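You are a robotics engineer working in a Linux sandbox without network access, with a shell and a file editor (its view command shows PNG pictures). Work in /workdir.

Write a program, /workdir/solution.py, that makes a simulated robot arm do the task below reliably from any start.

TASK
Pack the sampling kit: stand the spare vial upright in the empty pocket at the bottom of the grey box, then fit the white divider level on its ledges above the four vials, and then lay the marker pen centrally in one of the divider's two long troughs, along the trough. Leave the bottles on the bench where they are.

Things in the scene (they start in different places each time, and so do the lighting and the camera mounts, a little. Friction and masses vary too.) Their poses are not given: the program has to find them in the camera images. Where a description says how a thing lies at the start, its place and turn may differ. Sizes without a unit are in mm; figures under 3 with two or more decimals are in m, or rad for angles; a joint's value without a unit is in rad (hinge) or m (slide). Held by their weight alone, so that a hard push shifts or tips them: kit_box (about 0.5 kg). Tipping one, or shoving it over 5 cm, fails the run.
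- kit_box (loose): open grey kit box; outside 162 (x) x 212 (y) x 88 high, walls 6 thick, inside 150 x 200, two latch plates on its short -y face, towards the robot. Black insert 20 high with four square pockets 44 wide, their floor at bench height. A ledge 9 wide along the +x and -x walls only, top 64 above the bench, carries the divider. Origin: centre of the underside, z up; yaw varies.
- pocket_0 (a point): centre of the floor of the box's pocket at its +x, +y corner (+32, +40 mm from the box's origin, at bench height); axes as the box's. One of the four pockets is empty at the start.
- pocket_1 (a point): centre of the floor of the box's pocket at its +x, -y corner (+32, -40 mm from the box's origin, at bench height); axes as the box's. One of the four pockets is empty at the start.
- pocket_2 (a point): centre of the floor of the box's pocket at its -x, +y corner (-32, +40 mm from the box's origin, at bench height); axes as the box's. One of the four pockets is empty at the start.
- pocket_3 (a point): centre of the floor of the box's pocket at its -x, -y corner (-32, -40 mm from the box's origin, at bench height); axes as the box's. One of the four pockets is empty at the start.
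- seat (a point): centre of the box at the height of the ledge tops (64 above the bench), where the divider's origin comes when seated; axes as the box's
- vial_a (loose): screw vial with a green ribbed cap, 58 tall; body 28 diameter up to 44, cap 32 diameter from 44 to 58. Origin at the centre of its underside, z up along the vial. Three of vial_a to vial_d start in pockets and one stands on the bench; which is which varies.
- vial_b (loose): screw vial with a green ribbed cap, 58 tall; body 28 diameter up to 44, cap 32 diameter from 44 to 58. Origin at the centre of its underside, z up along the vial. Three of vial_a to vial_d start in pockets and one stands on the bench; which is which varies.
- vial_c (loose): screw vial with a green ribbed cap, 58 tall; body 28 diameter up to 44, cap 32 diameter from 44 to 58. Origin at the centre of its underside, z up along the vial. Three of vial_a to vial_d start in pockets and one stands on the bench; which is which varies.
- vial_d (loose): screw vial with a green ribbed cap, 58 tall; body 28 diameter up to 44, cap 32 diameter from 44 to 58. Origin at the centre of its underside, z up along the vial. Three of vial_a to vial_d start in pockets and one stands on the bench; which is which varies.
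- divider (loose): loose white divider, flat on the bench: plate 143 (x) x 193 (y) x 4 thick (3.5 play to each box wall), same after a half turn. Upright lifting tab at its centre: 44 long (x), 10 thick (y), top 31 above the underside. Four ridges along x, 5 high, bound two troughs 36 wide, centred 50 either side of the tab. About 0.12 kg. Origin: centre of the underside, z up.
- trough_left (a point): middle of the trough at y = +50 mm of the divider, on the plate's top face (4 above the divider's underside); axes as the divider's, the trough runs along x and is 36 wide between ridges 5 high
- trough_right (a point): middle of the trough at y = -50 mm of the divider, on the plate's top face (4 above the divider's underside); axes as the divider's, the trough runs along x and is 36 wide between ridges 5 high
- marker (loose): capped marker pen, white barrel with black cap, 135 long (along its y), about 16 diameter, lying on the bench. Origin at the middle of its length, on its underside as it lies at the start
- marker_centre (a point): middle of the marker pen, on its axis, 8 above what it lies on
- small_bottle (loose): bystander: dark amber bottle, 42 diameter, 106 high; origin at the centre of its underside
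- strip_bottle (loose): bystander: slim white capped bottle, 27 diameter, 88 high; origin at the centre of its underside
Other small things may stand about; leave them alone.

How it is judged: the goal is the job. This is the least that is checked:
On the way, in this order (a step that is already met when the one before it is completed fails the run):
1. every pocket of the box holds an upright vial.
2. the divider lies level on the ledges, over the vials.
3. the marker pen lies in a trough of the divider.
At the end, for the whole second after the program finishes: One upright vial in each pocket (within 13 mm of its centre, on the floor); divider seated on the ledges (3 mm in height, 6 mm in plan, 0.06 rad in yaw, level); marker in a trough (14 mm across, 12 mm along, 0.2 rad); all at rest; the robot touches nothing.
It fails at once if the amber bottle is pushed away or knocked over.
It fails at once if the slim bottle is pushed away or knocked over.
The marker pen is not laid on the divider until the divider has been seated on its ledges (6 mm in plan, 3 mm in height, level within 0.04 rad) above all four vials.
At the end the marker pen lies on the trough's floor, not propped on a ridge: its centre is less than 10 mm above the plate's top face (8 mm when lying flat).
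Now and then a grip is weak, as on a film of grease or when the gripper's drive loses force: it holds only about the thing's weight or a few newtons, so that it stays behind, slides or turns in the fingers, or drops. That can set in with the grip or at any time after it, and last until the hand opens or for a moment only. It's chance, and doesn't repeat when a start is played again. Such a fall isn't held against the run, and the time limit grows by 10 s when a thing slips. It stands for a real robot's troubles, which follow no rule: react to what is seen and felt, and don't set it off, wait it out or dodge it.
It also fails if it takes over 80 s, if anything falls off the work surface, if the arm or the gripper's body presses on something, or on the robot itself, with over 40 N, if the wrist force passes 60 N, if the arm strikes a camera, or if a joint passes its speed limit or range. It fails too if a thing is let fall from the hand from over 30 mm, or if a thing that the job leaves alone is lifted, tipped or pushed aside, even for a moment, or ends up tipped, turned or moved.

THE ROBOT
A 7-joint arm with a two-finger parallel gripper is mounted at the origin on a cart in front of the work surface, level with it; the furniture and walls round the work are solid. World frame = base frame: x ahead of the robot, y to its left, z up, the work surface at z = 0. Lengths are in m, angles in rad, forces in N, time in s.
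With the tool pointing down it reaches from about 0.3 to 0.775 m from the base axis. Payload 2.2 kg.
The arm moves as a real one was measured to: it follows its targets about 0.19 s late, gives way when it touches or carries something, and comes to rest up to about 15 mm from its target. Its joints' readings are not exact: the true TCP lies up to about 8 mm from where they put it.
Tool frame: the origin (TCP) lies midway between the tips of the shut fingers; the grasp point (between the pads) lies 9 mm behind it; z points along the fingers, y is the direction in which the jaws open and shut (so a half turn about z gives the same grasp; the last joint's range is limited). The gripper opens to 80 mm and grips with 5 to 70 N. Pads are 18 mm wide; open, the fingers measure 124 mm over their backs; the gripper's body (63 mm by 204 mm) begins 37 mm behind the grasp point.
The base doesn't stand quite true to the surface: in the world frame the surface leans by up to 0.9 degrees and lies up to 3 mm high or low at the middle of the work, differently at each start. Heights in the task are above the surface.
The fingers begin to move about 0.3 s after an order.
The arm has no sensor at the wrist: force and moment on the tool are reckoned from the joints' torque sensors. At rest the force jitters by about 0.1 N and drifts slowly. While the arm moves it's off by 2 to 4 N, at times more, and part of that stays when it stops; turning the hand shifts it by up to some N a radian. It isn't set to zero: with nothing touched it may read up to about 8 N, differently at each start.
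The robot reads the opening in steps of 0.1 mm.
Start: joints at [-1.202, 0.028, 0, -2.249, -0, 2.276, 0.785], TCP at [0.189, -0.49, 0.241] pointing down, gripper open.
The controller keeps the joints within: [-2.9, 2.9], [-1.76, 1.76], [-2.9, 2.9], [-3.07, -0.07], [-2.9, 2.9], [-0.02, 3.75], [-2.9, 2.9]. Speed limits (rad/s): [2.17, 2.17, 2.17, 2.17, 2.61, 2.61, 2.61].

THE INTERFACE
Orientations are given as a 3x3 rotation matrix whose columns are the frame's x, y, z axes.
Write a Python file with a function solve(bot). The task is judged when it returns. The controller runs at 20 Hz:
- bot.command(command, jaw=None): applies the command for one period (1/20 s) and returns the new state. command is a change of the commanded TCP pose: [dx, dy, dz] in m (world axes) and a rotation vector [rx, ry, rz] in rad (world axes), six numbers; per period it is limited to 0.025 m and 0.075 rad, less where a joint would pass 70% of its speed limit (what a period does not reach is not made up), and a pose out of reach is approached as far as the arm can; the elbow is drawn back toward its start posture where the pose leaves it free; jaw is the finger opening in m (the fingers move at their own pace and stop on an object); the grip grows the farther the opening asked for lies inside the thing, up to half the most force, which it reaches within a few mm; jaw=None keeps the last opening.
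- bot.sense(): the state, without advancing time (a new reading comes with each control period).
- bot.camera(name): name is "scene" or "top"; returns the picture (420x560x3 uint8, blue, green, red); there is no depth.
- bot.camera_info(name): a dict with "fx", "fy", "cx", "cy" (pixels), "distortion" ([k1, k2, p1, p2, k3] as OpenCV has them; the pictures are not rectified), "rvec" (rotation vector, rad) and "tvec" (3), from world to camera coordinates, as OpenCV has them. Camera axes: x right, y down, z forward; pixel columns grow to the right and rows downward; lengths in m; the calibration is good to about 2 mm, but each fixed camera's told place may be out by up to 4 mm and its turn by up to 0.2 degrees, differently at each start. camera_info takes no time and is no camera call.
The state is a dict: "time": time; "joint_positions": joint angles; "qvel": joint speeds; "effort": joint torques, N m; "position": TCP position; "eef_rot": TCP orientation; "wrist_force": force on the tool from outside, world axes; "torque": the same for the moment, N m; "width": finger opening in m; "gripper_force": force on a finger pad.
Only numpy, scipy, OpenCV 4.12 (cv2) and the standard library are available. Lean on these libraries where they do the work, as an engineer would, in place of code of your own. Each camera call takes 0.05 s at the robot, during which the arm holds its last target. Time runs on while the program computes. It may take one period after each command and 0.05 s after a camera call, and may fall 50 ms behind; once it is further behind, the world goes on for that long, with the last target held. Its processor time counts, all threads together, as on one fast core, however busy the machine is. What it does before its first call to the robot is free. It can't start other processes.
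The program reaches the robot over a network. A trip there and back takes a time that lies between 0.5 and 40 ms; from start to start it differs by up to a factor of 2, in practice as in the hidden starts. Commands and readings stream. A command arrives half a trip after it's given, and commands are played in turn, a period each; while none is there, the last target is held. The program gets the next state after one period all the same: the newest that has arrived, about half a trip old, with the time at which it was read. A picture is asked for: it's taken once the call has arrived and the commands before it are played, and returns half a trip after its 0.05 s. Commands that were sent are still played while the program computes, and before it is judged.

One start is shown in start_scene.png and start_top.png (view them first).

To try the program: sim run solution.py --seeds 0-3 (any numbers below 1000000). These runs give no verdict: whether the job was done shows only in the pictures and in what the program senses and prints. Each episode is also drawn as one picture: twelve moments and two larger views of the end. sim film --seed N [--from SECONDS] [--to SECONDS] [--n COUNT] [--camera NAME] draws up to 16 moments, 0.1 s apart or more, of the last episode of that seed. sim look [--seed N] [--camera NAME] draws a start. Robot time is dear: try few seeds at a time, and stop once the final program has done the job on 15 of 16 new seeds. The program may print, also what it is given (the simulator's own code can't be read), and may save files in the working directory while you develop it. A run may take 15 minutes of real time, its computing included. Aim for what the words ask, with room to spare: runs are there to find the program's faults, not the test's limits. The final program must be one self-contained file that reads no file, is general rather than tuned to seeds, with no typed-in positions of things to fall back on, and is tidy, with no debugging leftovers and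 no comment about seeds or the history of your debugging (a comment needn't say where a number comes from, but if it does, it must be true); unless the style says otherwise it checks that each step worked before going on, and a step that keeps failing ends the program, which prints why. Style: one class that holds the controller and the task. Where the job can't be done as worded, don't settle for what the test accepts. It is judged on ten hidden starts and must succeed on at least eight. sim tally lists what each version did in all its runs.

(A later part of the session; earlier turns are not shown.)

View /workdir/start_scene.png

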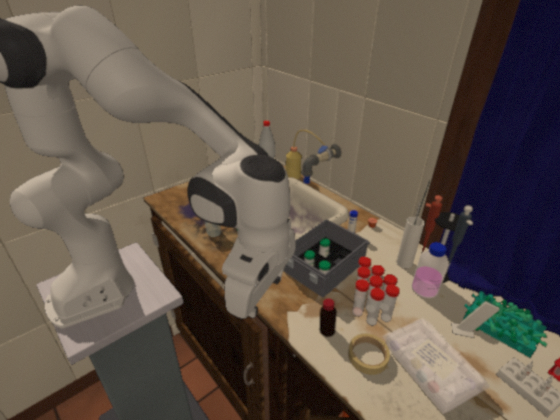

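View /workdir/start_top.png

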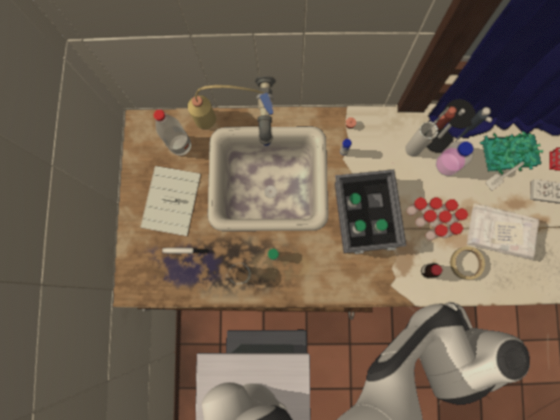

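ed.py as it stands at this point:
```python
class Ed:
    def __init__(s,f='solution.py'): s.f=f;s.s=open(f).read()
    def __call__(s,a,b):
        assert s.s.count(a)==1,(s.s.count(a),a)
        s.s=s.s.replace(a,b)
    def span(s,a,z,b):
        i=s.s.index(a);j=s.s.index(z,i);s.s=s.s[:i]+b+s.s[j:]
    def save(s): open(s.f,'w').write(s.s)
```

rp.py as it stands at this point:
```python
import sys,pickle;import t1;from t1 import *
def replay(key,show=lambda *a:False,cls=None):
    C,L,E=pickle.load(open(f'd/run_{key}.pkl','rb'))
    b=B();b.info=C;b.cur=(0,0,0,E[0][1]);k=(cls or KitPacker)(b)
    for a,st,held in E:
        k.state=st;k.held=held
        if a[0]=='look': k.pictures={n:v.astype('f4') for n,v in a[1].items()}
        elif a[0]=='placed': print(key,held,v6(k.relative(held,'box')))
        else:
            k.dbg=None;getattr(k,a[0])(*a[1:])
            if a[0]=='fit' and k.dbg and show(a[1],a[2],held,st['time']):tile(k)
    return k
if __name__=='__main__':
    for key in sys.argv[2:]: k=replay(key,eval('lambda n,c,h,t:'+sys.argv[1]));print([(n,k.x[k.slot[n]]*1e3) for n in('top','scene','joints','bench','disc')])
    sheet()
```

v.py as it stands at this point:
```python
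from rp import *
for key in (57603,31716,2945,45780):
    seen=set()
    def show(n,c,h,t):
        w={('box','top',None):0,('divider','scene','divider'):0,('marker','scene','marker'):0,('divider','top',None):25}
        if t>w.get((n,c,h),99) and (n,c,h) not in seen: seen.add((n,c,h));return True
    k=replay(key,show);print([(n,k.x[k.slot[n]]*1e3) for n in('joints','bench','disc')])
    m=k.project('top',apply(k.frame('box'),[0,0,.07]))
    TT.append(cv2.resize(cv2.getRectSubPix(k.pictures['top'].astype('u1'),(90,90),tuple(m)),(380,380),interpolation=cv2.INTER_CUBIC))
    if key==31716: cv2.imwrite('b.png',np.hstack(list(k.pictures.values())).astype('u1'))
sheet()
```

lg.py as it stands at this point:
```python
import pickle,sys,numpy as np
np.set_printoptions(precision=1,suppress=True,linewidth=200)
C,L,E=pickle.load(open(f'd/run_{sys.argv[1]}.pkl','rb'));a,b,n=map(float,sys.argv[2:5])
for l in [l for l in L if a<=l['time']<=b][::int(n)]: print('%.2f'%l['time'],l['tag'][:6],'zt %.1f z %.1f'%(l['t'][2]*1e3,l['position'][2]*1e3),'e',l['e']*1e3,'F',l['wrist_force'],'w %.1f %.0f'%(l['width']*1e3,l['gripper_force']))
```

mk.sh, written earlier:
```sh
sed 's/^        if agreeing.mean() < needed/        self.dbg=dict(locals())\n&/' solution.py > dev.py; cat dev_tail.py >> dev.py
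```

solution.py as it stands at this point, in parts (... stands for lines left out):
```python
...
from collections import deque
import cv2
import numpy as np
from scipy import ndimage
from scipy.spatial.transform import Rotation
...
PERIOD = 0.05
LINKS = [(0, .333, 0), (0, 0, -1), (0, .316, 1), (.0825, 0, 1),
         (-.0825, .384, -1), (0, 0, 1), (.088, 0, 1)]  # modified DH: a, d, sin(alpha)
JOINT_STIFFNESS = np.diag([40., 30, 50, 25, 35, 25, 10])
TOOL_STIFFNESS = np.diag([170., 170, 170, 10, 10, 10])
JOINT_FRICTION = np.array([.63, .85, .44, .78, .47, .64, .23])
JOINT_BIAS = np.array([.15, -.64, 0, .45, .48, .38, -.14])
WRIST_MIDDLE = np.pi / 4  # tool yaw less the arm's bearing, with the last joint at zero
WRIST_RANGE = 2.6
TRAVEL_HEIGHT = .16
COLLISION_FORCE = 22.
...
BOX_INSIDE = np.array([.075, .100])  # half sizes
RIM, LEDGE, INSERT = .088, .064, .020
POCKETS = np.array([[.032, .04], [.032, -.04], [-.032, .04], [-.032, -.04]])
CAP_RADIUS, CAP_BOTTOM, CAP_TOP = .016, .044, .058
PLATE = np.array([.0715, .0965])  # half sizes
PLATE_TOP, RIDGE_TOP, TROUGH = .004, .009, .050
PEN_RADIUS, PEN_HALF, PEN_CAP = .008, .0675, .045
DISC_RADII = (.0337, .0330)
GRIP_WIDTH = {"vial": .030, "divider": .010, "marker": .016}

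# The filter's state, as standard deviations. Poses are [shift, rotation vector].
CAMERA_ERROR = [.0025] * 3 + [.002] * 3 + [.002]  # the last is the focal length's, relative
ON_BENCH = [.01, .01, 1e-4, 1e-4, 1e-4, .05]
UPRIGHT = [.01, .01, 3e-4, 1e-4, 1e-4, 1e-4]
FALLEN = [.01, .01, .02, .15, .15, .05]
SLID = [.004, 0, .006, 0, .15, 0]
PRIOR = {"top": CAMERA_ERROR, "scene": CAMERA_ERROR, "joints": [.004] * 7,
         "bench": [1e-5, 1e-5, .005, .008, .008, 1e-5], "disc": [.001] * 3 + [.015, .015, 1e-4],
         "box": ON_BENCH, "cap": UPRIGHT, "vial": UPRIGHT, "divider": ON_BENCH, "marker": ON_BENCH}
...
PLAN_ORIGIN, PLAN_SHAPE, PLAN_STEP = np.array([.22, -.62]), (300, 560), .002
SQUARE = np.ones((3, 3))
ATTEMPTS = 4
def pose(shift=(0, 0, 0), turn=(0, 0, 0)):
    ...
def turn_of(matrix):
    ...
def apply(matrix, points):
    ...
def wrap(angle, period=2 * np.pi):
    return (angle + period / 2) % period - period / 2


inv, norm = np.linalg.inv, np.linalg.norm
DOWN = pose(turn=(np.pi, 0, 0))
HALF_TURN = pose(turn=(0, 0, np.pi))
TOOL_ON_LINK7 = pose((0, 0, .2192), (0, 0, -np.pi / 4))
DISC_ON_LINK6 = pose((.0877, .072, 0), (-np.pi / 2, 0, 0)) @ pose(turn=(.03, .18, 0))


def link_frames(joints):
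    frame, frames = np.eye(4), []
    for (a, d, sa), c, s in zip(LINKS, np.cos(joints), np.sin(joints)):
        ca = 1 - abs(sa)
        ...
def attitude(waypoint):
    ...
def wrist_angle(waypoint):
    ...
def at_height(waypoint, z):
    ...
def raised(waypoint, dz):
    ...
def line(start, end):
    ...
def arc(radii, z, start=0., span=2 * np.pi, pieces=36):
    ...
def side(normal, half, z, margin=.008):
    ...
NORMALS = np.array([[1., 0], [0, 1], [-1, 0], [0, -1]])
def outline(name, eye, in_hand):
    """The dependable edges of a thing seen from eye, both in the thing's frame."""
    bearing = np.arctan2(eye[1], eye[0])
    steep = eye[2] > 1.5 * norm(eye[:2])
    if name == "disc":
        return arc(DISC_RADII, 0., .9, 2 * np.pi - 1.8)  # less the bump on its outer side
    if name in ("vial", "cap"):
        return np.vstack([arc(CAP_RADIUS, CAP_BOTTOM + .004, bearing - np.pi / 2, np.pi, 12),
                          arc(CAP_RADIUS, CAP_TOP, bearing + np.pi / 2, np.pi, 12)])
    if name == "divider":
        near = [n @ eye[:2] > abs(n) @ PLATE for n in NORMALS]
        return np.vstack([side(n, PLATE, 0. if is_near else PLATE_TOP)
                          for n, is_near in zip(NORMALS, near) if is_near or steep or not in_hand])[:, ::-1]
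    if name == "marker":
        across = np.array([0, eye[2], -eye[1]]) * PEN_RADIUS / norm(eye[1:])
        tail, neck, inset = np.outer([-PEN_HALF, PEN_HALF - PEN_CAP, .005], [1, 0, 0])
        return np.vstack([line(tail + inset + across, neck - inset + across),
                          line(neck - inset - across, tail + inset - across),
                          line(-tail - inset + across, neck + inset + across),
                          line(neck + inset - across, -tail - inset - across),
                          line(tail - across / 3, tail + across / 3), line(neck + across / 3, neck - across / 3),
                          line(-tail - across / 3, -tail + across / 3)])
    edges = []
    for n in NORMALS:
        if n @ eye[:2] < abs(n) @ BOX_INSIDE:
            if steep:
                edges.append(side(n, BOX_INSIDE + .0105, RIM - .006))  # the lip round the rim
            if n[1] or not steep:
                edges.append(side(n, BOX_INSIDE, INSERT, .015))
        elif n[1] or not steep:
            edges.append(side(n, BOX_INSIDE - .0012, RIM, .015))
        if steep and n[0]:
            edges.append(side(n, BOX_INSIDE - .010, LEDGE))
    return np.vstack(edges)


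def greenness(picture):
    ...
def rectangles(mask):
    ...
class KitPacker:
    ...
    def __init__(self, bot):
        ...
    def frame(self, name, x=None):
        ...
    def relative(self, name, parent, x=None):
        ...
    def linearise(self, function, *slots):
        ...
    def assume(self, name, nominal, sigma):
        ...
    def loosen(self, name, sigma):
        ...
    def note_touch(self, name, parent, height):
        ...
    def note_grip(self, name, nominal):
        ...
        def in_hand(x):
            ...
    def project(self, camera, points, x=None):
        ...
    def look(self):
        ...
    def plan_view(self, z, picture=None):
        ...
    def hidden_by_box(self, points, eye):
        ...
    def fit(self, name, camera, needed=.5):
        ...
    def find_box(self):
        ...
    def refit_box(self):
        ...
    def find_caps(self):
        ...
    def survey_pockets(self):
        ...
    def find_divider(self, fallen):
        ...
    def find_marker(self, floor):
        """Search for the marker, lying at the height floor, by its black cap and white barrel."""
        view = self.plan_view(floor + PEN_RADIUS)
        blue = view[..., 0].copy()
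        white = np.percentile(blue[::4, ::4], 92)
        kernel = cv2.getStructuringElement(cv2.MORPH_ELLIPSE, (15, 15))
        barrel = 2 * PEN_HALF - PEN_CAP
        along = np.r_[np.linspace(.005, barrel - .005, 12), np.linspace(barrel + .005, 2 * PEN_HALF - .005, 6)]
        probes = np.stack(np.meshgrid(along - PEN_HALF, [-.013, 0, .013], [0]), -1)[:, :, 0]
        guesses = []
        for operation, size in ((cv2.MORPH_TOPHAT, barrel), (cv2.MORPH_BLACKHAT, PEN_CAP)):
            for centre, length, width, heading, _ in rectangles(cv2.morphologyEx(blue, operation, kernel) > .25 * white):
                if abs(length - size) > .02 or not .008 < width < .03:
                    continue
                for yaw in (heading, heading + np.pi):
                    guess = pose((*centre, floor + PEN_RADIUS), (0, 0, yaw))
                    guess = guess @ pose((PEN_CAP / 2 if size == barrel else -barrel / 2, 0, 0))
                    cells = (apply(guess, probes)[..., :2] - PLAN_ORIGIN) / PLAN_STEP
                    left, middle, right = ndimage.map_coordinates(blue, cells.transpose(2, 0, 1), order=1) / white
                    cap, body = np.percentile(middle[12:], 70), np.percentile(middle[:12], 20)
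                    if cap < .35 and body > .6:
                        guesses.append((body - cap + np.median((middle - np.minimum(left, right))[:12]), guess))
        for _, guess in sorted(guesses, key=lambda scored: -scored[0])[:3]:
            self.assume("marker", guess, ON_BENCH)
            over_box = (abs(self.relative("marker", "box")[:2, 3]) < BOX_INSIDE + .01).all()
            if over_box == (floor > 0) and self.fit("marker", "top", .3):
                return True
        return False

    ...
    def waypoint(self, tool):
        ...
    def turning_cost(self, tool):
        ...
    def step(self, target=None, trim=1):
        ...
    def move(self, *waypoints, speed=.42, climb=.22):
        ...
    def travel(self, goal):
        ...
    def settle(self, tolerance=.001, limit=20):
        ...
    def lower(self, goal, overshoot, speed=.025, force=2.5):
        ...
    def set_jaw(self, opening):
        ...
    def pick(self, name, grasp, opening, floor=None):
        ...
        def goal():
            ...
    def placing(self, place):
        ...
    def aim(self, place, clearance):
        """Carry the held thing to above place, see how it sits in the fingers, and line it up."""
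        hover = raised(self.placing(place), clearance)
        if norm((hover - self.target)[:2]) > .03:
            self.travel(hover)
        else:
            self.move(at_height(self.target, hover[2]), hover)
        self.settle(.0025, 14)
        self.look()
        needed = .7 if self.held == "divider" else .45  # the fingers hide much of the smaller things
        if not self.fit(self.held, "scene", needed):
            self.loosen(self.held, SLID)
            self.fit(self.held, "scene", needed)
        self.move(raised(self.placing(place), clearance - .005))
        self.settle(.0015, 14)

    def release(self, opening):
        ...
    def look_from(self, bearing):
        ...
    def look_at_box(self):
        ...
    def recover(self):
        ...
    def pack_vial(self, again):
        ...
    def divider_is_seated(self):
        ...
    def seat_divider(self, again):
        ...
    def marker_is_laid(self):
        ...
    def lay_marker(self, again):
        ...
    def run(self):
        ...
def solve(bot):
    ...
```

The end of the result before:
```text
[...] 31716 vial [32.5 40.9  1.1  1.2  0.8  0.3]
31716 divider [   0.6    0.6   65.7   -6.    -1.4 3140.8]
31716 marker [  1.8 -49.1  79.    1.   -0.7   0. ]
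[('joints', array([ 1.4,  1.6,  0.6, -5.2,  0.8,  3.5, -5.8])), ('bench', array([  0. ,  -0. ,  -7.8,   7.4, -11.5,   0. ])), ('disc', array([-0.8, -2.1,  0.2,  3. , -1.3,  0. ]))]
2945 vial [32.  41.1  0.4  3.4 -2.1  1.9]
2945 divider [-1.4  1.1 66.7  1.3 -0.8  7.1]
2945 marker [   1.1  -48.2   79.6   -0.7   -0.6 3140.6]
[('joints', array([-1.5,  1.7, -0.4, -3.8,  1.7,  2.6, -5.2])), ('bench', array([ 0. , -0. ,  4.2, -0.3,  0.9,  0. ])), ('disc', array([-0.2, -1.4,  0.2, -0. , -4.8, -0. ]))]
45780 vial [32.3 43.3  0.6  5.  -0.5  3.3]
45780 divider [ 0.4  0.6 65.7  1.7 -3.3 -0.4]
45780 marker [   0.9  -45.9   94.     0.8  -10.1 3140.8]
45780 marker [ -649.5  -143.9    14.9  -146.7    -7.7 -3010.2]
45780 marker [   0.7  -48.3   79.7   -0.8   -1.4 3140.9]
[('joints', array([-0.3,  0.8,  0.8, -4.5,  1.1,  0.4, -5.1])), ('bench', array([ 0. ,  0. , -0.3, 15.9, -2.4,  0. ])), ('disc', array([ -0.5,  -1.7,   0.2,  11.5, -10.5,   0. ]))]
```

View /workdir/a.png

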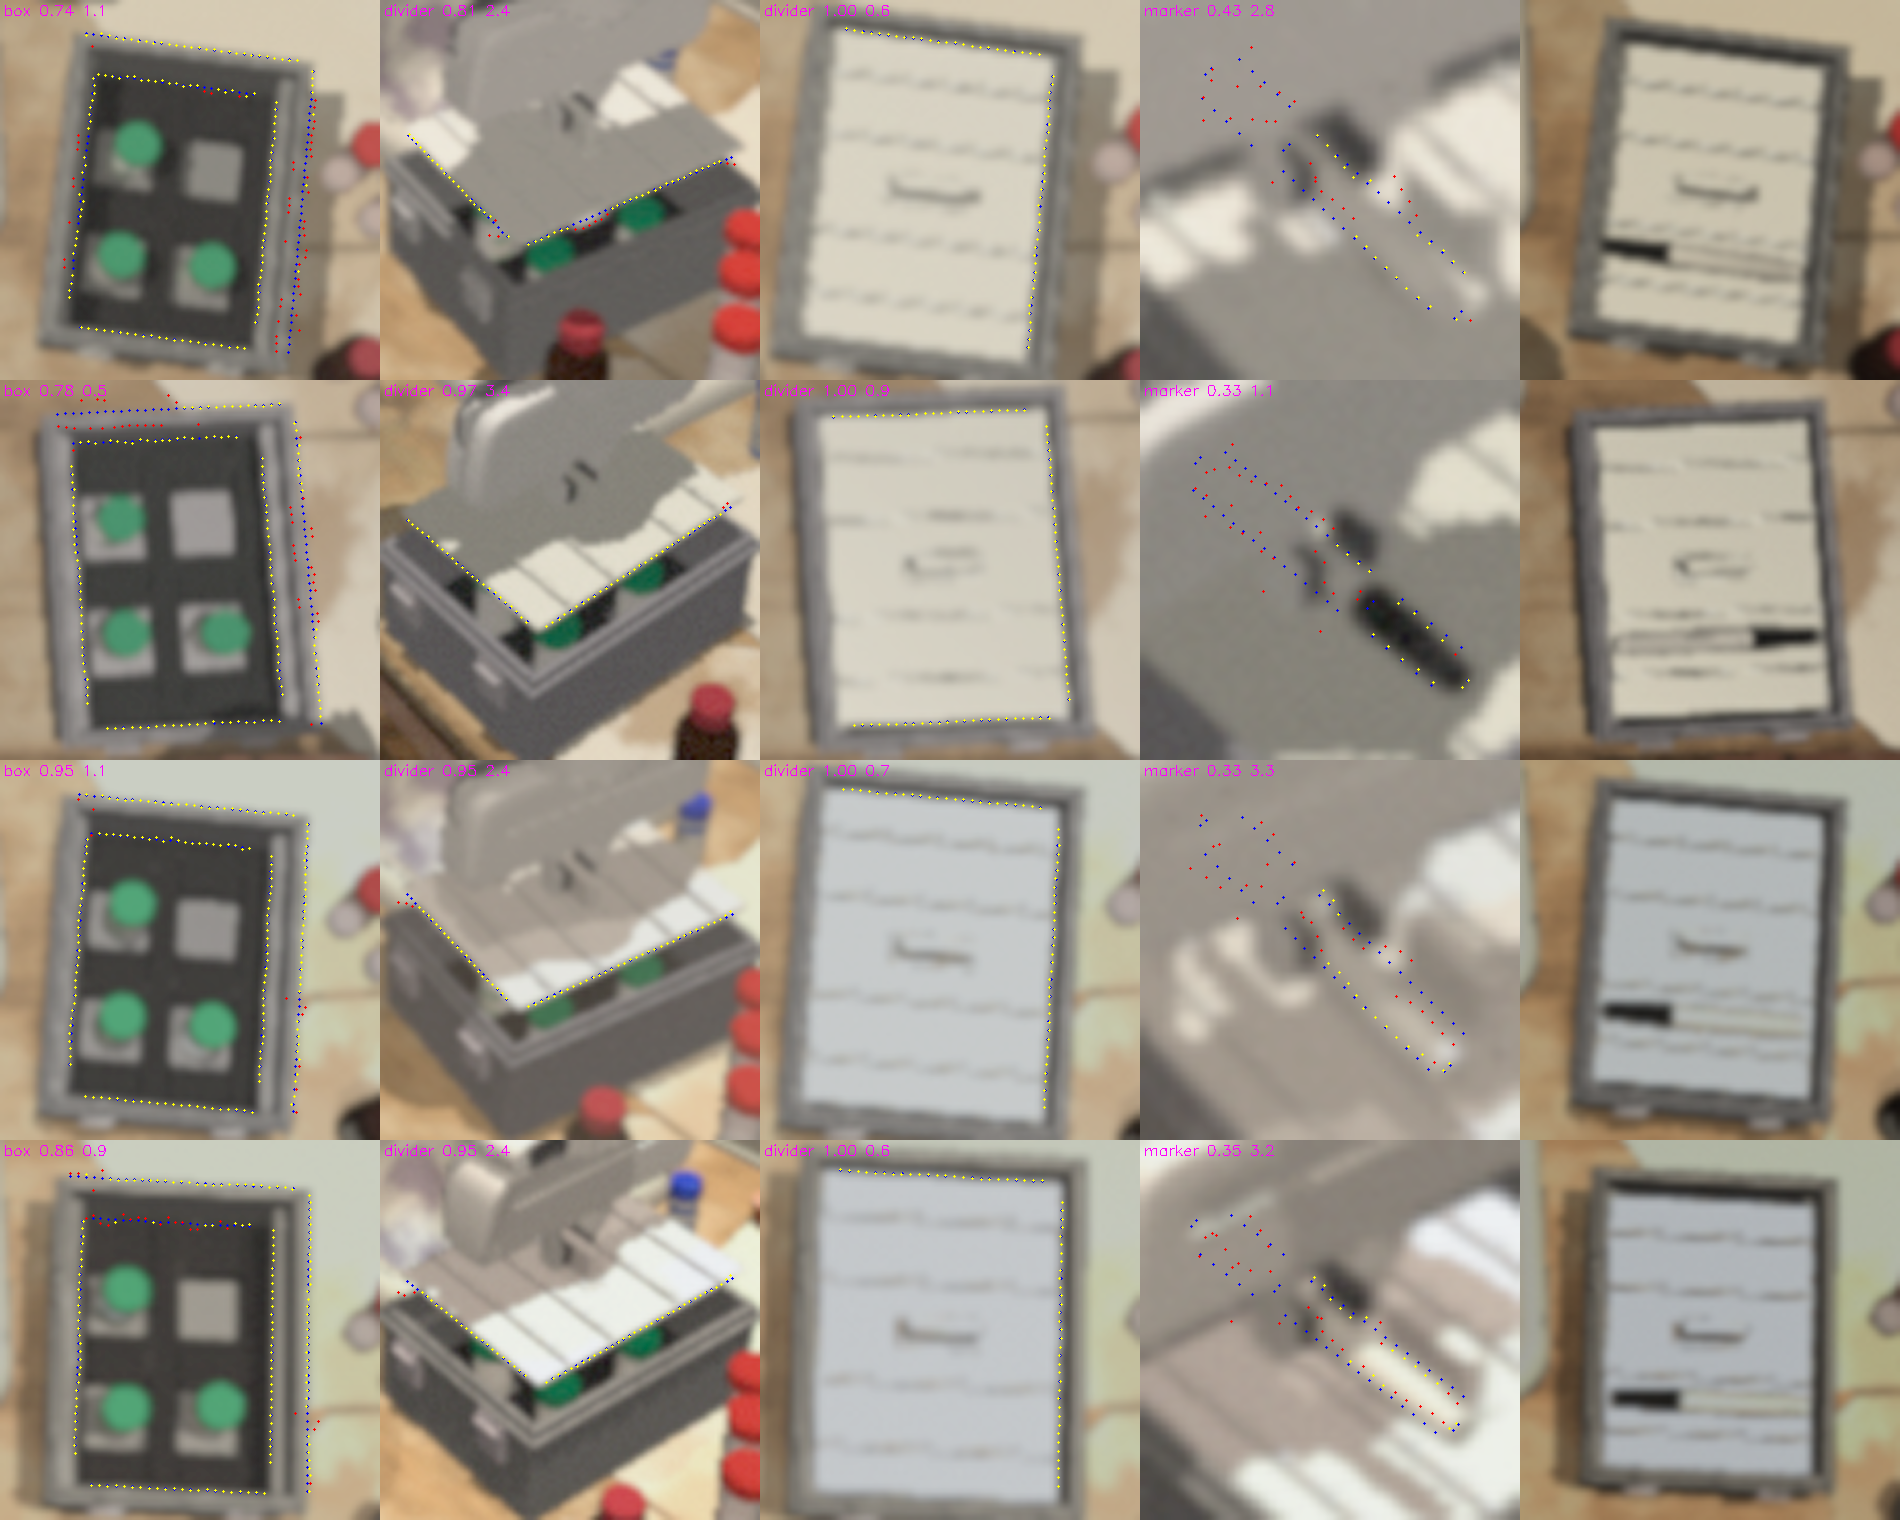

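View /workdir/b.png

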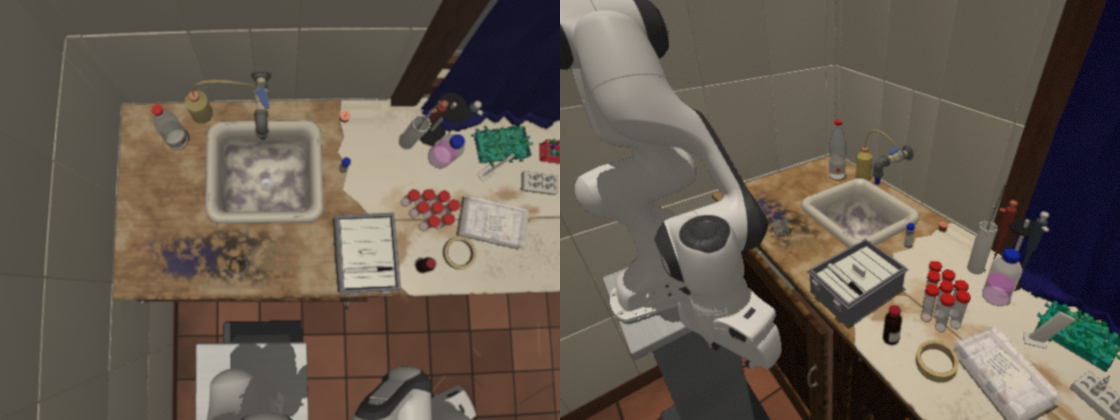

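```bash
cd /workdir; python3 - <<'E'
from ed import Ed
R=Ed()
R("pose((.0877, .072, 0), (-np.pi / 2, 0, 0))","pose((.0873, .072, .0017), (-np.pi / 2, 0, 0))")
R("across = np.array([0, eye[2], -eye[1]]) * PEN_RADIUS / norm(eye[1:])","across = np.array([0, eye[2], -eye[1]]) * .8 * PEN_RADIUS / norm(eye[1:])  # shading narrows it")
R.span("        for operation, size in","                if abs(length - size)",'''        streaks = cv2.morphologyEx(blue, cv2.MORPH_TOPHAT, kernel)
        masks = [(streaks > share * white, barrel) for share in (.25, .4)]
        masks += [(ndimage.binary_opening(blue < share * white, np.ones((4, 4))), PEN_CAP) for share in (.2, .28, .45)]
        for mask, size in masks:
            for centre, length, width, heading, _ in rectangles(mask):
''')
R("not .008 < width < .03","not .006 < width < .03")
R.span("        self.settle(.0025, 14)","        self.move(raised(self.placing(place), clearance - .005))",'''        self.settle(.0025, 14)
        self.look()
        needed = SEEN_IN_HAND.get(self.held)
        if needed and not self.fit(self.held, "scene", needed):
            self.loosen(self.held, SLID)
            self.fit(self.held, "scene", needed)
''')
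R('''"marker": .016}
''','''"marker": .016}
SEEN_IN_HAND = {"vial": .45, "divider": .65}  # least share of the outline; the marker is white on white
''')
R.save()
E
sh mk.sh; cat > v.py <<'E'
from rp import *
for key in (57603,31716,2945,45780):
    k=replay(key);print(k.find_marker(.068),v6(k.relative('marker','divider')));tile(k)
sheet(w=4)
E
python3 v.py | grep -v '^[0-9]'; time sim run dev.py --seeds 6-13 > o1.txt; grep -v -e 'fit .* True' -e caps -e drawn o1.txt
```

```text
True [   -2.1   -48.7    15.8    -8.7   -41.2 -3106.3]
True [ -3.9 -62.9  11.1  -3.6  -1.7 -25.7]
True [   -0.8   -47.8    10.3   -27.5     6.1 -3091.3]
True [    1.2   -50.7    11.4   -14.6    -9.5 -3076. ]
seed 6: ran (50.82 s, 0.28 s of it while the program computed)
  peaks (forces smoothed over 0.04 s; joint_speed as a share of its limit): {'wrist_N': 11.18, 'joint_speed': 0.57}
  printed:
    5.7 grip vial [-0.1 -0.   0.4  0.   0.3  0. ] 29.6
    11.7 LOWERED vial True [32.5 40.8  0.1  3.4 -2.5  0.9]
    20.6 touch divider err 3.7
    22.1 grip divider [ 0.1 -0.  -1.  -0.   7.2 -0. ] 9.8
    29.1 LOWERED divider True [    0.5     0.2    67.5     4.3    -0.9 -3140. ]
    37.2 touch marker err 0.4
    38.9 grip marker [ 0.2 -0.   0.3 -0.  -3.5  0. ] 14.7
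    45.6 LOWERED marker True [   1.2  -47.5   81.3   -1.    -1.4 3140.7]
    The kit is packed.
    49.4 FINAL divider [  0.6   1.6  65.7  -4.  -11.1  -3.4]
    49.4 FINAL marker [    2.1   -47.6    76.     -0.      0.  -3094. ]
    key 24791
seed 7: ran (64.72 s, 0.33 s of it while the program computed)
  peaks (forces smoothed over 0.04 s; joint_speed as a share of its limit): {'wrist_N': 12.29, 'joint_speed': 0.54}
  printed:
    0.3 fit cap scene False 0.17 1.6 
    5.6 grip vial [-0.1 -0.   0.5  0.   0.4  0. ] 29.4
    11.1 LOWERED vial True [33.8 42.6 -0.3  3.4 -4.7  2. ]
    19.8 touch divider err 3.7
    21.4 grip divider [ 0.5 -0.  -0.9 -0.   5.5 -0. ] 9.8
    seat_divider, attempt 1: the divider slipped out of the fingers
    21.9 RECOVER
    26.0 fit disc top False 0.00 0.0 
    26.0 fit divider top False 0.59 0.7 
    31.7 touch divider err 2.9
    33.3 grip divider [ 0.8  0.  -1.   0.   0.8 -0. ] 9.8
    39.9 LOWERED divider True [    0.8     0.6    66.2     6.1     2.8 -3141.2]
    47.9 touch marker err -0.3
    49.5 grip marker [-1.  -0.  -0.2  0.  -0.9  0. ] 14.7
    56.1 LOWERED marker False [   2.5  -47.    79.2   -1.2   -2.8 3140.4]
    lay_marker, attempt 1: the marker does not lie in the trough
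    60.1 RECOVER
    63.3 fit disc top False 0.00 0.0 
    The kit is packed.
    63.3 FINAL divider [ 1.6  1.8 65.3 -0.7 -4.6 -5.5]
    63.3 FINAL marker [   0.6  -52.8   76.    -0.     0.  3102.8]
    key 65225
seed 8: ran (51.4 s, 0.28 s of it while the program computed)
  peaks (forces smoothed over 0.04 s; joint_speed as a share of its limit): {'wrist_N': 12.24, 'joint_speed': 0.57}
  printed:
    5.8 grip vial [-0.2 -0.   0.5  0.   0.4 -0. ] 29.5
    12.1 LOWERED vial True [32.2 40.3  1.3  2.4 -2.2  1.6]
    20.9 touch divider err 2.6
    22.8 grip divider [-1.1  0.  -1.   0.   0.5 -0. ] 9.8
    29.5 LOWERED divider True [    0.7     0.5    68.      5.3     1.3 -3140.3]
    37.5 touch marker err -0.2
    39.2 grip marker [-1.4 -0.   0.1 -0.   2.4 -0. ] 14.8
    45.8 LOWERED marker False [   0.9  -47.5   80.7   -0.4   -0.4 3140.7]
    The kit is packed.
    50.0 FINAL divider [ 0.4  2.3 65.4  0.8 -6.8 -3.1]
    50.0 FINAL marker [   -0.2   -48.9    76.      0.      0.  -3098.3]
    key 61415
seed 9: ran (52.73 s, 0.24 s of it while the program computed)
  peaks (forces smoothed over 0.04 s; joint_speed as a share of its limit): {'wrist_N': 12.2, 'joint_speed': 0.64}
  printed:
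    5.8 grip vial [-0.4 -0.   0.5  0.   0.6 -0. ] 29.4
    11.7 LOWERED vial True [33.5 41.4  2.3  2.  -2.8 -0.3]
    20.5 touch divider err 0.0
    22.2 grip divider [ 0.6 -0.  -1.2  0.  -0.1 -0. ] 9.8
    29.5 LOWERED divider True [   0.3    0.5   68.1   -3.5   -1.1 3141.5]
    38.1 touch marker err -0.8
    39.7 grip marker [-0.1  0.   0.2  0.  -0.8  0. ] 14.6
    47.1 LOWERED marker True [  1.2 -49.1  81.3   0.3  -0.5  -0.9]
    The kit is packed.
    51.3 FINAL divider [ 1.1  0.7 66.  -3.  -3.7 -1.6]
    51.3 FINAL marker [  2.6 -46.4  76.    0.    0.  -25.7]
    key 96760
seed 10: ran (62.74 s, 0.34 s of it while the program computed)
  peaks (forces smoothed over 0.04 s; joint_speed as a share of its limit): {'wrist_N': 11.49, 'joint_speed': 0.63}
  printed:
    6.0 grip vial [ 0.1 -0.   0.6 -0.   1.7  0. ] 29.4
    12.4 LOWERED vial True [33.1 43.2  2.8  4.9 -2.4 -1.6]
    20.6 touch divider err 3.8
    22.2 grip divider [ 0.7  0.  -1.8 -0.  -0.3 -0. ] 9.8
    28.7 LOWERED divider True [  -0.3   -0.5   86.5    7.7   -0.4 3137.6]
    32.8 LOWERED divider True [   0.2   -0.1   69.6   -1.    -2.9 3140.4]
    41.5 touch marker err -0.3
    43.0 grip marker [ 0.6 -0.  -0.4  0.   0.7 -0. ] 14.7
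    50.3 LOWERED marker False [  -1.4  -46.8   80.8    0.2   -0.4 3140.7]
    lay_marker, attempt 1: the marker does not lie in the trough
    54.5 RECOVER
    57.8 fit disc top False 0.00 1.9 
    57.8 fit marker top False 0.07 2.2 
    57.8 fit marker top False 0.26 1.2 
    lay_marker, attempt 2: the marker is not to be seen
    57.8 RECOVER
    59.8 fit disc top False 0.00 0.1 
    59.8 fit marker top False 0.09 2.0 
    59.8 fit marker top False 0.20 2.2 
    lay_marker, attempt 3: the marker is not to be seen
    59.8 RECOVER
    61.3 fit disc top False 0.08 2.6 
    61.3 fit marker top False 0.11 0.9 
    61.3 fit marker top False 0.22 1.9 
    lay_marker, attempt 4: the marker is not to be seen
    Giving up: lay_marker keeps failing.
    61.3 FINAL divider [-1.2  2.8 65.8 -1.4 -8.7 -7.5]
    61.3 FINAL marker [  187.7   -73.3     8.      0.      0.  -1210.7]
    key 78432
seed 11: ran (60.82 s, 0.27 s of it while the program computed)
  peaks (forces smoothed over 0.04 s; joint_speed as a share of its limit): {'wrist_N': 30.1, 'joint_speed': 0.6}
  printed:
    0.3 fit cap scene False 0.21 1.7 
    5.8 grip vial [-0.2 -0.   0.7 -0.   0.3 -0. ] 29.9
    11.7 LOWERED vial True [34.1 43.2  2.7  5.  -0.8 -1.2]
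    20.7 touch divider err 1.2
    22.3 grip divider [-0.5 -0.  -1.8  0.   2.1 -0. ] 9.8
    29.2 LOWERED divider True [    0.3     1.9    67.1    -4.6     5.5 -3137.6]
    seat_divider, attempt 1: the divider does not lie on its ledges
    33.3 RECOVER
    36.5 fit disc top False 0.00 0.0 
    36.5 fit box top False 0.31 0.7 
    36.5 fit divider scene False 0.14 5.1 
    seat_divider, attempt 2: the hand ran into something
    38.7 RECOVER
    42.0 fit disc top False 0.00 0.0 
    42.0 fit box top False 0.52 3.8 
    47.4 touch marker err -0.6
    49.1 grip marker [-0.9 -0.  -0.5 -0.   2.4 -0. ] 14.7
    55.3 LOWERED marker True [   4.9  -49.5   80.    -1.6   -1.6 3140.9]
    The kit is packed.
    59.4 FINAL divider [ 3.4 -1.3 61.3  0.8  1.1 10.5]
    59.4 FINAL marker [    2.8   -53.3    76.     -0.     -0.  -3103.3]
    key 82118
seed 12: ran (51.13 s, 0.24 s of it while the program computed)
  peaks (forces smoothed over 0.04 s; joint_speed as a share of its limit): {'wrist_N': 11.76, 'joint_speed': 0.64}
  printed:
    6.0 grip vial [-0.  -0.   0.7 -0.   0.5  0. ] 29.7
    11.8 LOWERED vial True [32.5 43.1  3.5  2.5  0.4  1.3]
    21.1 touch divider err 1.1
    22.7 grip divider [ 0.6  0.  -1.3 -0.  -1.8 -0. ] 9.8
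    29.2 LOWERED divider True [ 0.3 -0.  65.9 -0.1 -1.   1.1]
    37.5 touch marker err -0.7
    39.1 grip marker [-0.8  0.  -0.3 -0.   1.1  0. ] 14.7
    45.6 LOWERED marker True [ -0.2 -48.2  81.2   0.8  -0.7  -0.7]
    The kit is packed.
    49.7 FINAL divider [-0.5  1.  66.   1.5 -7.  -1.6]
    49.7 FINAL marker [ -3.8 -44.7  76.    0.    0.  -60.8]
    key 28009
seed 13: ran (61.16 s, 0.15 s of it while the program computed)
  peaks (forces smoothed over 0.04 s; joint_speed as a share of its limit): {'wrist_N': 16.93, 'joint_speed': 0.55}
  printed:
    5.9 grip vial [-0.  -0.   0.6  0.   0.7  0. ] 29.5
    12.1 LOWERED vial True [34.4 41.   1.6  4.9 -3.  -4.2]
    21.1 touch divider err 3.2
    22.7 grip divider [-0.5 -0.  -0.9 -0.   4.3 -0. ] 9.8
    29.2 LOWERED divider True [   0.3    0.1   68.1   -4.9    1.2 3140.2]
    37.9 touch marker err 0.3
    39.5 grip marker [-1.   0.  -0.7  0.  -2.1 -0. ] 14.7
    46.0 LOWERED marker False [ -0.3 -48.6  80.1   1.3  -0.5  -0.7]
    lay_marker, attempt 1: the marker does not lie in the trough
    50.1 RECOVER
    53.4 fit disc top False 0.00 0.0 
    53.4 fit marker top False 0.20 2.1 
    lay_marker, attempt 2: the marker is not to be seen
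    53.4 RECOVER
    55.4 fit disc top False 0.00 0.0 
    55.4 fit marker top False 0.22 2.0 
    lay_marker, attempt 3: the marker is not to be seen
    55.4 RECOVER
    56.8 fit disc top False 0.00 0.0 
    lay_marker, attempt 4: the fingers did not get round the marker
    Giving up: lay_marker keeps failing.
    59.9 FINAL divider [ 0.1  1.4 65.9 -4.3 -4.3 -7.5]
    59.9 FINAL marker [  155.2  -104.6     8.      0.      0.  -1506.7]
    key 48823
8 run

real	5m41.007s
user	0m0.045s
sys	0m0.012s
```

```bash
cd /workdir; sed -n '/seed 11: ran/,/key/p' o1.txt | sed -n 14,32p; cat > v.py <<'E'
from rp import *
for key in (78432,48823,65225,31716):
    k=replay(key,lambda n,c,h,t:(key==48823 and n=='marker' and t>56) or (key==78432 and n==h=='divider'))
    m=k.project('top',apply(k.frame('box'),[0,0,.07]))
    TT.append(cv2.resize(cv2.getRectSubPix(k.pictures['top'].astype('u1'),(90,90),tuple(m)),(380,380),interpolation=cv2.INTER_CUBIC))
replay(82118,lambda n,c,h,t:n in('divider','box') and t<37)
sheet()
E
python3 v.py >/dev/null; python3 lg.py 78432 27.5 29 1;  python3 lg.py 78432 32 33.5 1
```

View /workdir/a.png

```text
    15.8 fit divider top True 1.00 0.8 
    20.7 touch divider err 1.2
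    22.3 grip divider [-0.5 -0.  -1.8  0.   2.1 -0. ] 9.8
    26.5 fit divider scene True 0.90 2.4 [-0.2 -0.1 -1.6 -4.2 -8.5  4.3]
    29.2 LOWERED divider True [    0.3     1.9    67.1    -4.6     5.5 -3137.6]
    31.1 fit marker top True 1.00 0.8 
    33.3 fit divider top True 1.00 0.5 
    33.3 fit divider scene True 0.89 1.9 
    seat_divider, attempt 1: the divider does not lie on its ledges
    33.3 RECOVER
    36.5 fit disc top False 0.00 0.0 
    36.5 fit box top False 0.31 0.7 
    36.5 fit divider top True 1.00 0.5 
    36.5 fit divider scene True 0.88 1.9 
    36.5 fit divider top True 0.93 2.0 
    36.5 fit divider scene False 0.14 5.1 
    seat_divider, attempt 2: the hand ran into something
    38.7 RECOVER
    42.0 fit disc top False 0.00 0.0 
27.53 settle zt 120.8 z 122.8 e [ 1.1  2.4 -1.8  2.5  2.  -1.3] F [4.5 5.4 2. ] w 9.8 35
27.58 settle zt 120.8 z 122.1 e [ 0.8  2.1 -1.3  2.4  1.7 -2. ] F [4.  5.  2.3] w 9.8 35
27.63 settle zt 120.8 z 121.6 e [ 0.5  1.6 -0.8  2.1  1.4 -2.8] F [3.6 5.  1.8] w 9.8 35
27.68 settle zt 120.8 z 121.2 e [ 0.2  1.2 -0.4  1.6  1.3 -3.5] F [4.  4.6 2.1] w 9.8 35
27.73 lower zt 119.3 z 120.9 e [-0.1  0.8 -0.1  1.1  1.2 -3.6] F [4.8 4.  2.4] w 9.8 35
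27.78 lower zt 117.8 z 120.7 e [-0.4  0.3 -0.1  0.6  1.3 -2.8] F [5.1 4.  2.9] w 9.8 35
27.83 lower zt 116.3 z 120.4 e [-0.7 -0.2 -0.3  0.1  1.1 -1.6] F [4.4 4.1 3.1] w 9.8 35
27.88 lower zt 114.9 z 119.9 e [-0.7 -0.6 -0.4 -0.6  0.5 -0.7] F [4.5 4.  3.1] w 9.8 35
27.93 lower zt 113.4 z 119.0 e [-0.7 -1.  -0.3 -1.5 -0.5 -0.3] F [4.5 5.2 2.3] w 9.8 35
27.98 lower zt 111.9 z 117.8 e [-0.5 -1.3 -0.2 -2.2 -1.4 -0.3] F [4.3 5.1 3.1] w 9.8 35
28.03 lower zt 110.4 z 116.3 e [-0.4 -1.4  0.  -2.6 -2.  -0.3] F [4.  3.9 2.6] w 9.8 35
28.08 lower zt 109.0 z 114.7 e [-0.3 -1.4  0.1 -3.  -2.4 -0.2] F [5.  5.1 3.2] w 9.8 35
28.13 lower zt 107.5 z 113.0 e [-0.2 -1.3  0.4 -3.3 -2.6  0.2] F [3.9 4.8 3.9] w 9.8 35
28.18 lower zt 106.0 z 111.2 e [ 0.  -1.1  0.7 -3.6 -2.6  0.8] F [4.  4.4 3.7] w 9.8 35
28.23 lower zt 104.6 z 109.5 e [ 0.2 -0.9  1.  -3.8 -2.5  1.4] F [3.9 4.1 3.5] w 9.8 35
28.28 lower zt 103.1 z 107.8 e [ 0.3 -0.6  1.2 -4.1 -2.3  2. ] F [4.2 3.8 3.1] w 9.8 35
28.33 lower zt 101.6 z 106.1 e [ 0.5 -0.4  1.4 -4.2 -1.9  2.6] F [3.  4.8 3.1] w 9.8 35
28.38 lower zt 100.1 z 104.5 e [ 0.5 -0.2  1.5 -4.4 -1.5  3.1] F [4.4 5.4 2.1] w 9.8 35
28.43 lower zt 98.7 z 103.0 e [ 0.6 -0.   1.5 -4.5 -1.1  3.5] F [3.6 6.3 2. ] w 9.8 35
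28.48 lower zt 97.2 z 101.6 e [ 0.6  0.1  1.5 -4.5 -0.7  3.8] F [3.6 4.9 3.9] w 9.8 35
28.53 lower zt 95.7 z 100.6 e [ 0.5  0.1  1.  -4.4 -0.   4. ] F [4.6 4.7 6.7] w 9.8 35
28.58 lower zt 94.2 z 100.3 e [ 0.4  0.1 -0.1 -4.5  0.5  4. ] F [4.4 5.2 6.8] w 9.8 35
28.63 lower zt 92.8 z 100.3 e [ 0.3  0.  -1.6 -4.7  0.7  4. ] F [3.8 5.2 6.7] w 9.8 35
28.68 lower zt 91.3 z 100.2 e [ 0.3  0.  -3.  -4.8  0.8  4. ] F [3.9 5.2 6.6] w 9.8 35
28.73 move zt 101.4 z 100.0 e [ 0.2  0.   0.2 -4.7  0.9  4. ] F [3.6 5.4 6.8] w 9.8 35
28.78 move zt 103.9 z 99.8 e [ 0.2  0.   0.5 -4.6  1.1  3.9] F [4.  4.4 7.1] w 9.8 35
28.83 move zt 106.7 z 100.3 e [ 0.1  0.1  0.7 -3.9  1.4  3.4] F [2.3 6.4 5.5] w 9.8 35
28.88 move zt 109.5 z 101.5 e [-0.3  0.2  0.4 -2.2  2.2  1.6] F [3.3 4.6 1.9] w 9.8 35
28.93 move zt 112.4 z 103.2 e [-0.9  0.4 -0.1  0.4  3.6 -0.9] F [3.  5.6 1.4] w 9.8 35
28.98 move zt 115.2 z 105.3 e [-1.3  0.6 -0.4  2.8  4.5 -3.4] F [3.8 4.5 2.2] w 9.8 35
32.00 lower zt 96.6 z 101.7 e [ 1.4  1.5  0.7 -1.4 -4.6  2.8] F [5.5 4.4 1.9] w 9.8 35
32.05 lower zt 95.1 z 100.4 e [ 1.1  1.1  0.6 -1.4 -3.9  2.3] F [4.1 4.8 1.7] w 9.8 35
32.10 lower zt 93.6 z 99.0 e [ 0.7  0.8  0.5 -1.3 -3.2  1.6] F [3.8 3.7 2.3] w 9.8 35
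32.15 lower zt 92.2 z 97.6 e [ 0.4  0.4  0.4 -1.3 -2.5  1. ] F [4.6 4.5 1.9] w 9.8 35
32.20 lower zt 90.7 z 96.3 e [ 0.1  0.1  0.3 -1.1 -1.8  0.6] F [3.8 3.1 1.4] w 9.8 35
32.25 lower zt 89.2 z 95.0 e [-0.   0.2  0.1 -0.7 -1.1  0.5] F [2.7 3.  2.5] w 9.8 35
32.30 lower zt 87.7 z 93.7 e [-0.1  0.2 -0.  -0.3 -0.6  0.6] F [3.5 2.6 3.4] w 9.8 35
32.35 lower zt 86.3 z 92.3 e [-0.1  0.2 -0.1 -0.1 -0.4  0.6] F [2.4 4.1 2.6] w 9.8 35
32.40 lower zt 84.8 z 90.9 e [-0.1  0.2 -0.2  0.1 -0.2  0.5] F [2.2 3.7 2.1] w 9.8 35
32.45 lower zt 83.3 z 89.5 e [-0.1  0.2 -0.3  0.3 -0.   0.5] F [1.7 3.9 2.4] w 9.8 35
32.50 lower zt 81.9 z 88.1 e [-0.   0.2 -0.3  0.4  0.2  0.6] F [2.7 3.7 2.4] w 9.8 35
32.55 lower zt 80.4 z 86.6 e [-0.   0.1 -0.4  0.4  0.3  0.6] F [2.4 4.2 2.9] w 9.8 35
32.60 lower zt 78.9 z 85.2 e [ 0.   0.1 -0.4  0.5  0.5  0.7] F [1.9 4.3 3.5] w 9.8 35
32.65 lower zt 77.4 z 83.8 e [ 0.1  0.1 -0.5  0.5  0.6  0.8] F [3.3 3.9 4.9] w 9.8 35
32.70 lower zt 76.0 z 82.8 e [ 0.1  0.2 -0.9  0.6  0.9  0.9] F [1.9 4.7 7.6] w 9.8 35
32.75 lower zt 74.5 z 82.6 e [ 0.1  0.3 -2.2  0.8  1.2  1.1] F [1.9 4.5 7.6] w 9.8 35
32.80 lower zt 73.0 z 82.7 e [ 0.   0.4 -3.7  1.1  1.6  1.2] F [2.  5.1 7.9] w 9.8 35
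32.85 set_ja zt 82.7 z 82.6 e [-0.   0.4  0.   1.1  1.7  1.2] F [1.9 4.7 8.3] w 9.8 35
32.90 set_ja zt 82.7 z 82.6 e [-0.1  0.5  0.   1.3  1.9  1.2] F [1.3 5.  8.3] w 9.8 35
32.95 set_ja zt 82.7 z 82.9 e [-0.4  0.7 -0.3  1.7  2.6  1.2] F [1.5 4.8 7. ] w 9.8 35
33.00 set_ja zt 82.7 z 83.4 e [-0.9  1.  -0.8  2.4  3.7  1.2] F [2.3 4.4 5.8] w 9.8 35
33.05 set_ja zt 82.7 z 83.9 e [-1.4  1.1 -1.2  2.8  4.7  0.9] F [2.5 4.5 4.8] w 9.8 35
33.10 set_ja zt 82.7 z 84.1 e [-1.7  1.  -1.4  2.9  5.2  0.7] F [3.1 3.9 4.3] w 9.8 35
33.15 set_ja zt 82.7 z 84.1 e [-1.9  0.9 -1.5  2.8  5.5  0.5] F [2.8 4.  3.3] w 11.4 0
33.20 set_ja zt 82.7 z 84.2 e [-2.1  0.7 -1.5  2.6  5.8  0.1] F [2.3 3.9 3.5] w 15.3 0
33.25 set_ja zt 82.7 z 84.2 e [-2.3  0.4 -1.5  2.3  6.  -0.2] F [1.7 3.9 3.6] w 19.8 0
33.30 set_ja zt 82.7 z 84.2 e [-2.4  0.2 -1.5  2.2  6.1 -0.5] F [1.8 4.2 3.7] w 24.7 0
33.35 set_ja zt 82.7 z 84.2 e [-2.5  0.1 -1.5  2.1  6.2 -0.6] F [1.4 4.2 4.1] w 28.2 0
33.40 set_ja zt 82.7 z 84.2 e [-2.5  0.1 -1.5  2.   6.2 -0.7] F [1.2 4.4 4. ] w 29.4 0
33.45 set_ja zt 82.7 z 84.2 e [-2.5  0.1 -1.5  2.   6.2 -0.7] F [1.3 4.2 4. ] w 29.8 0
33.50 set_ja zt 82.7 z 84.2 e [-2.5  0.1 -1.5  1.9  6.3 -0.7] F [1.3 4.3 3.9] w 29.9 0
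```

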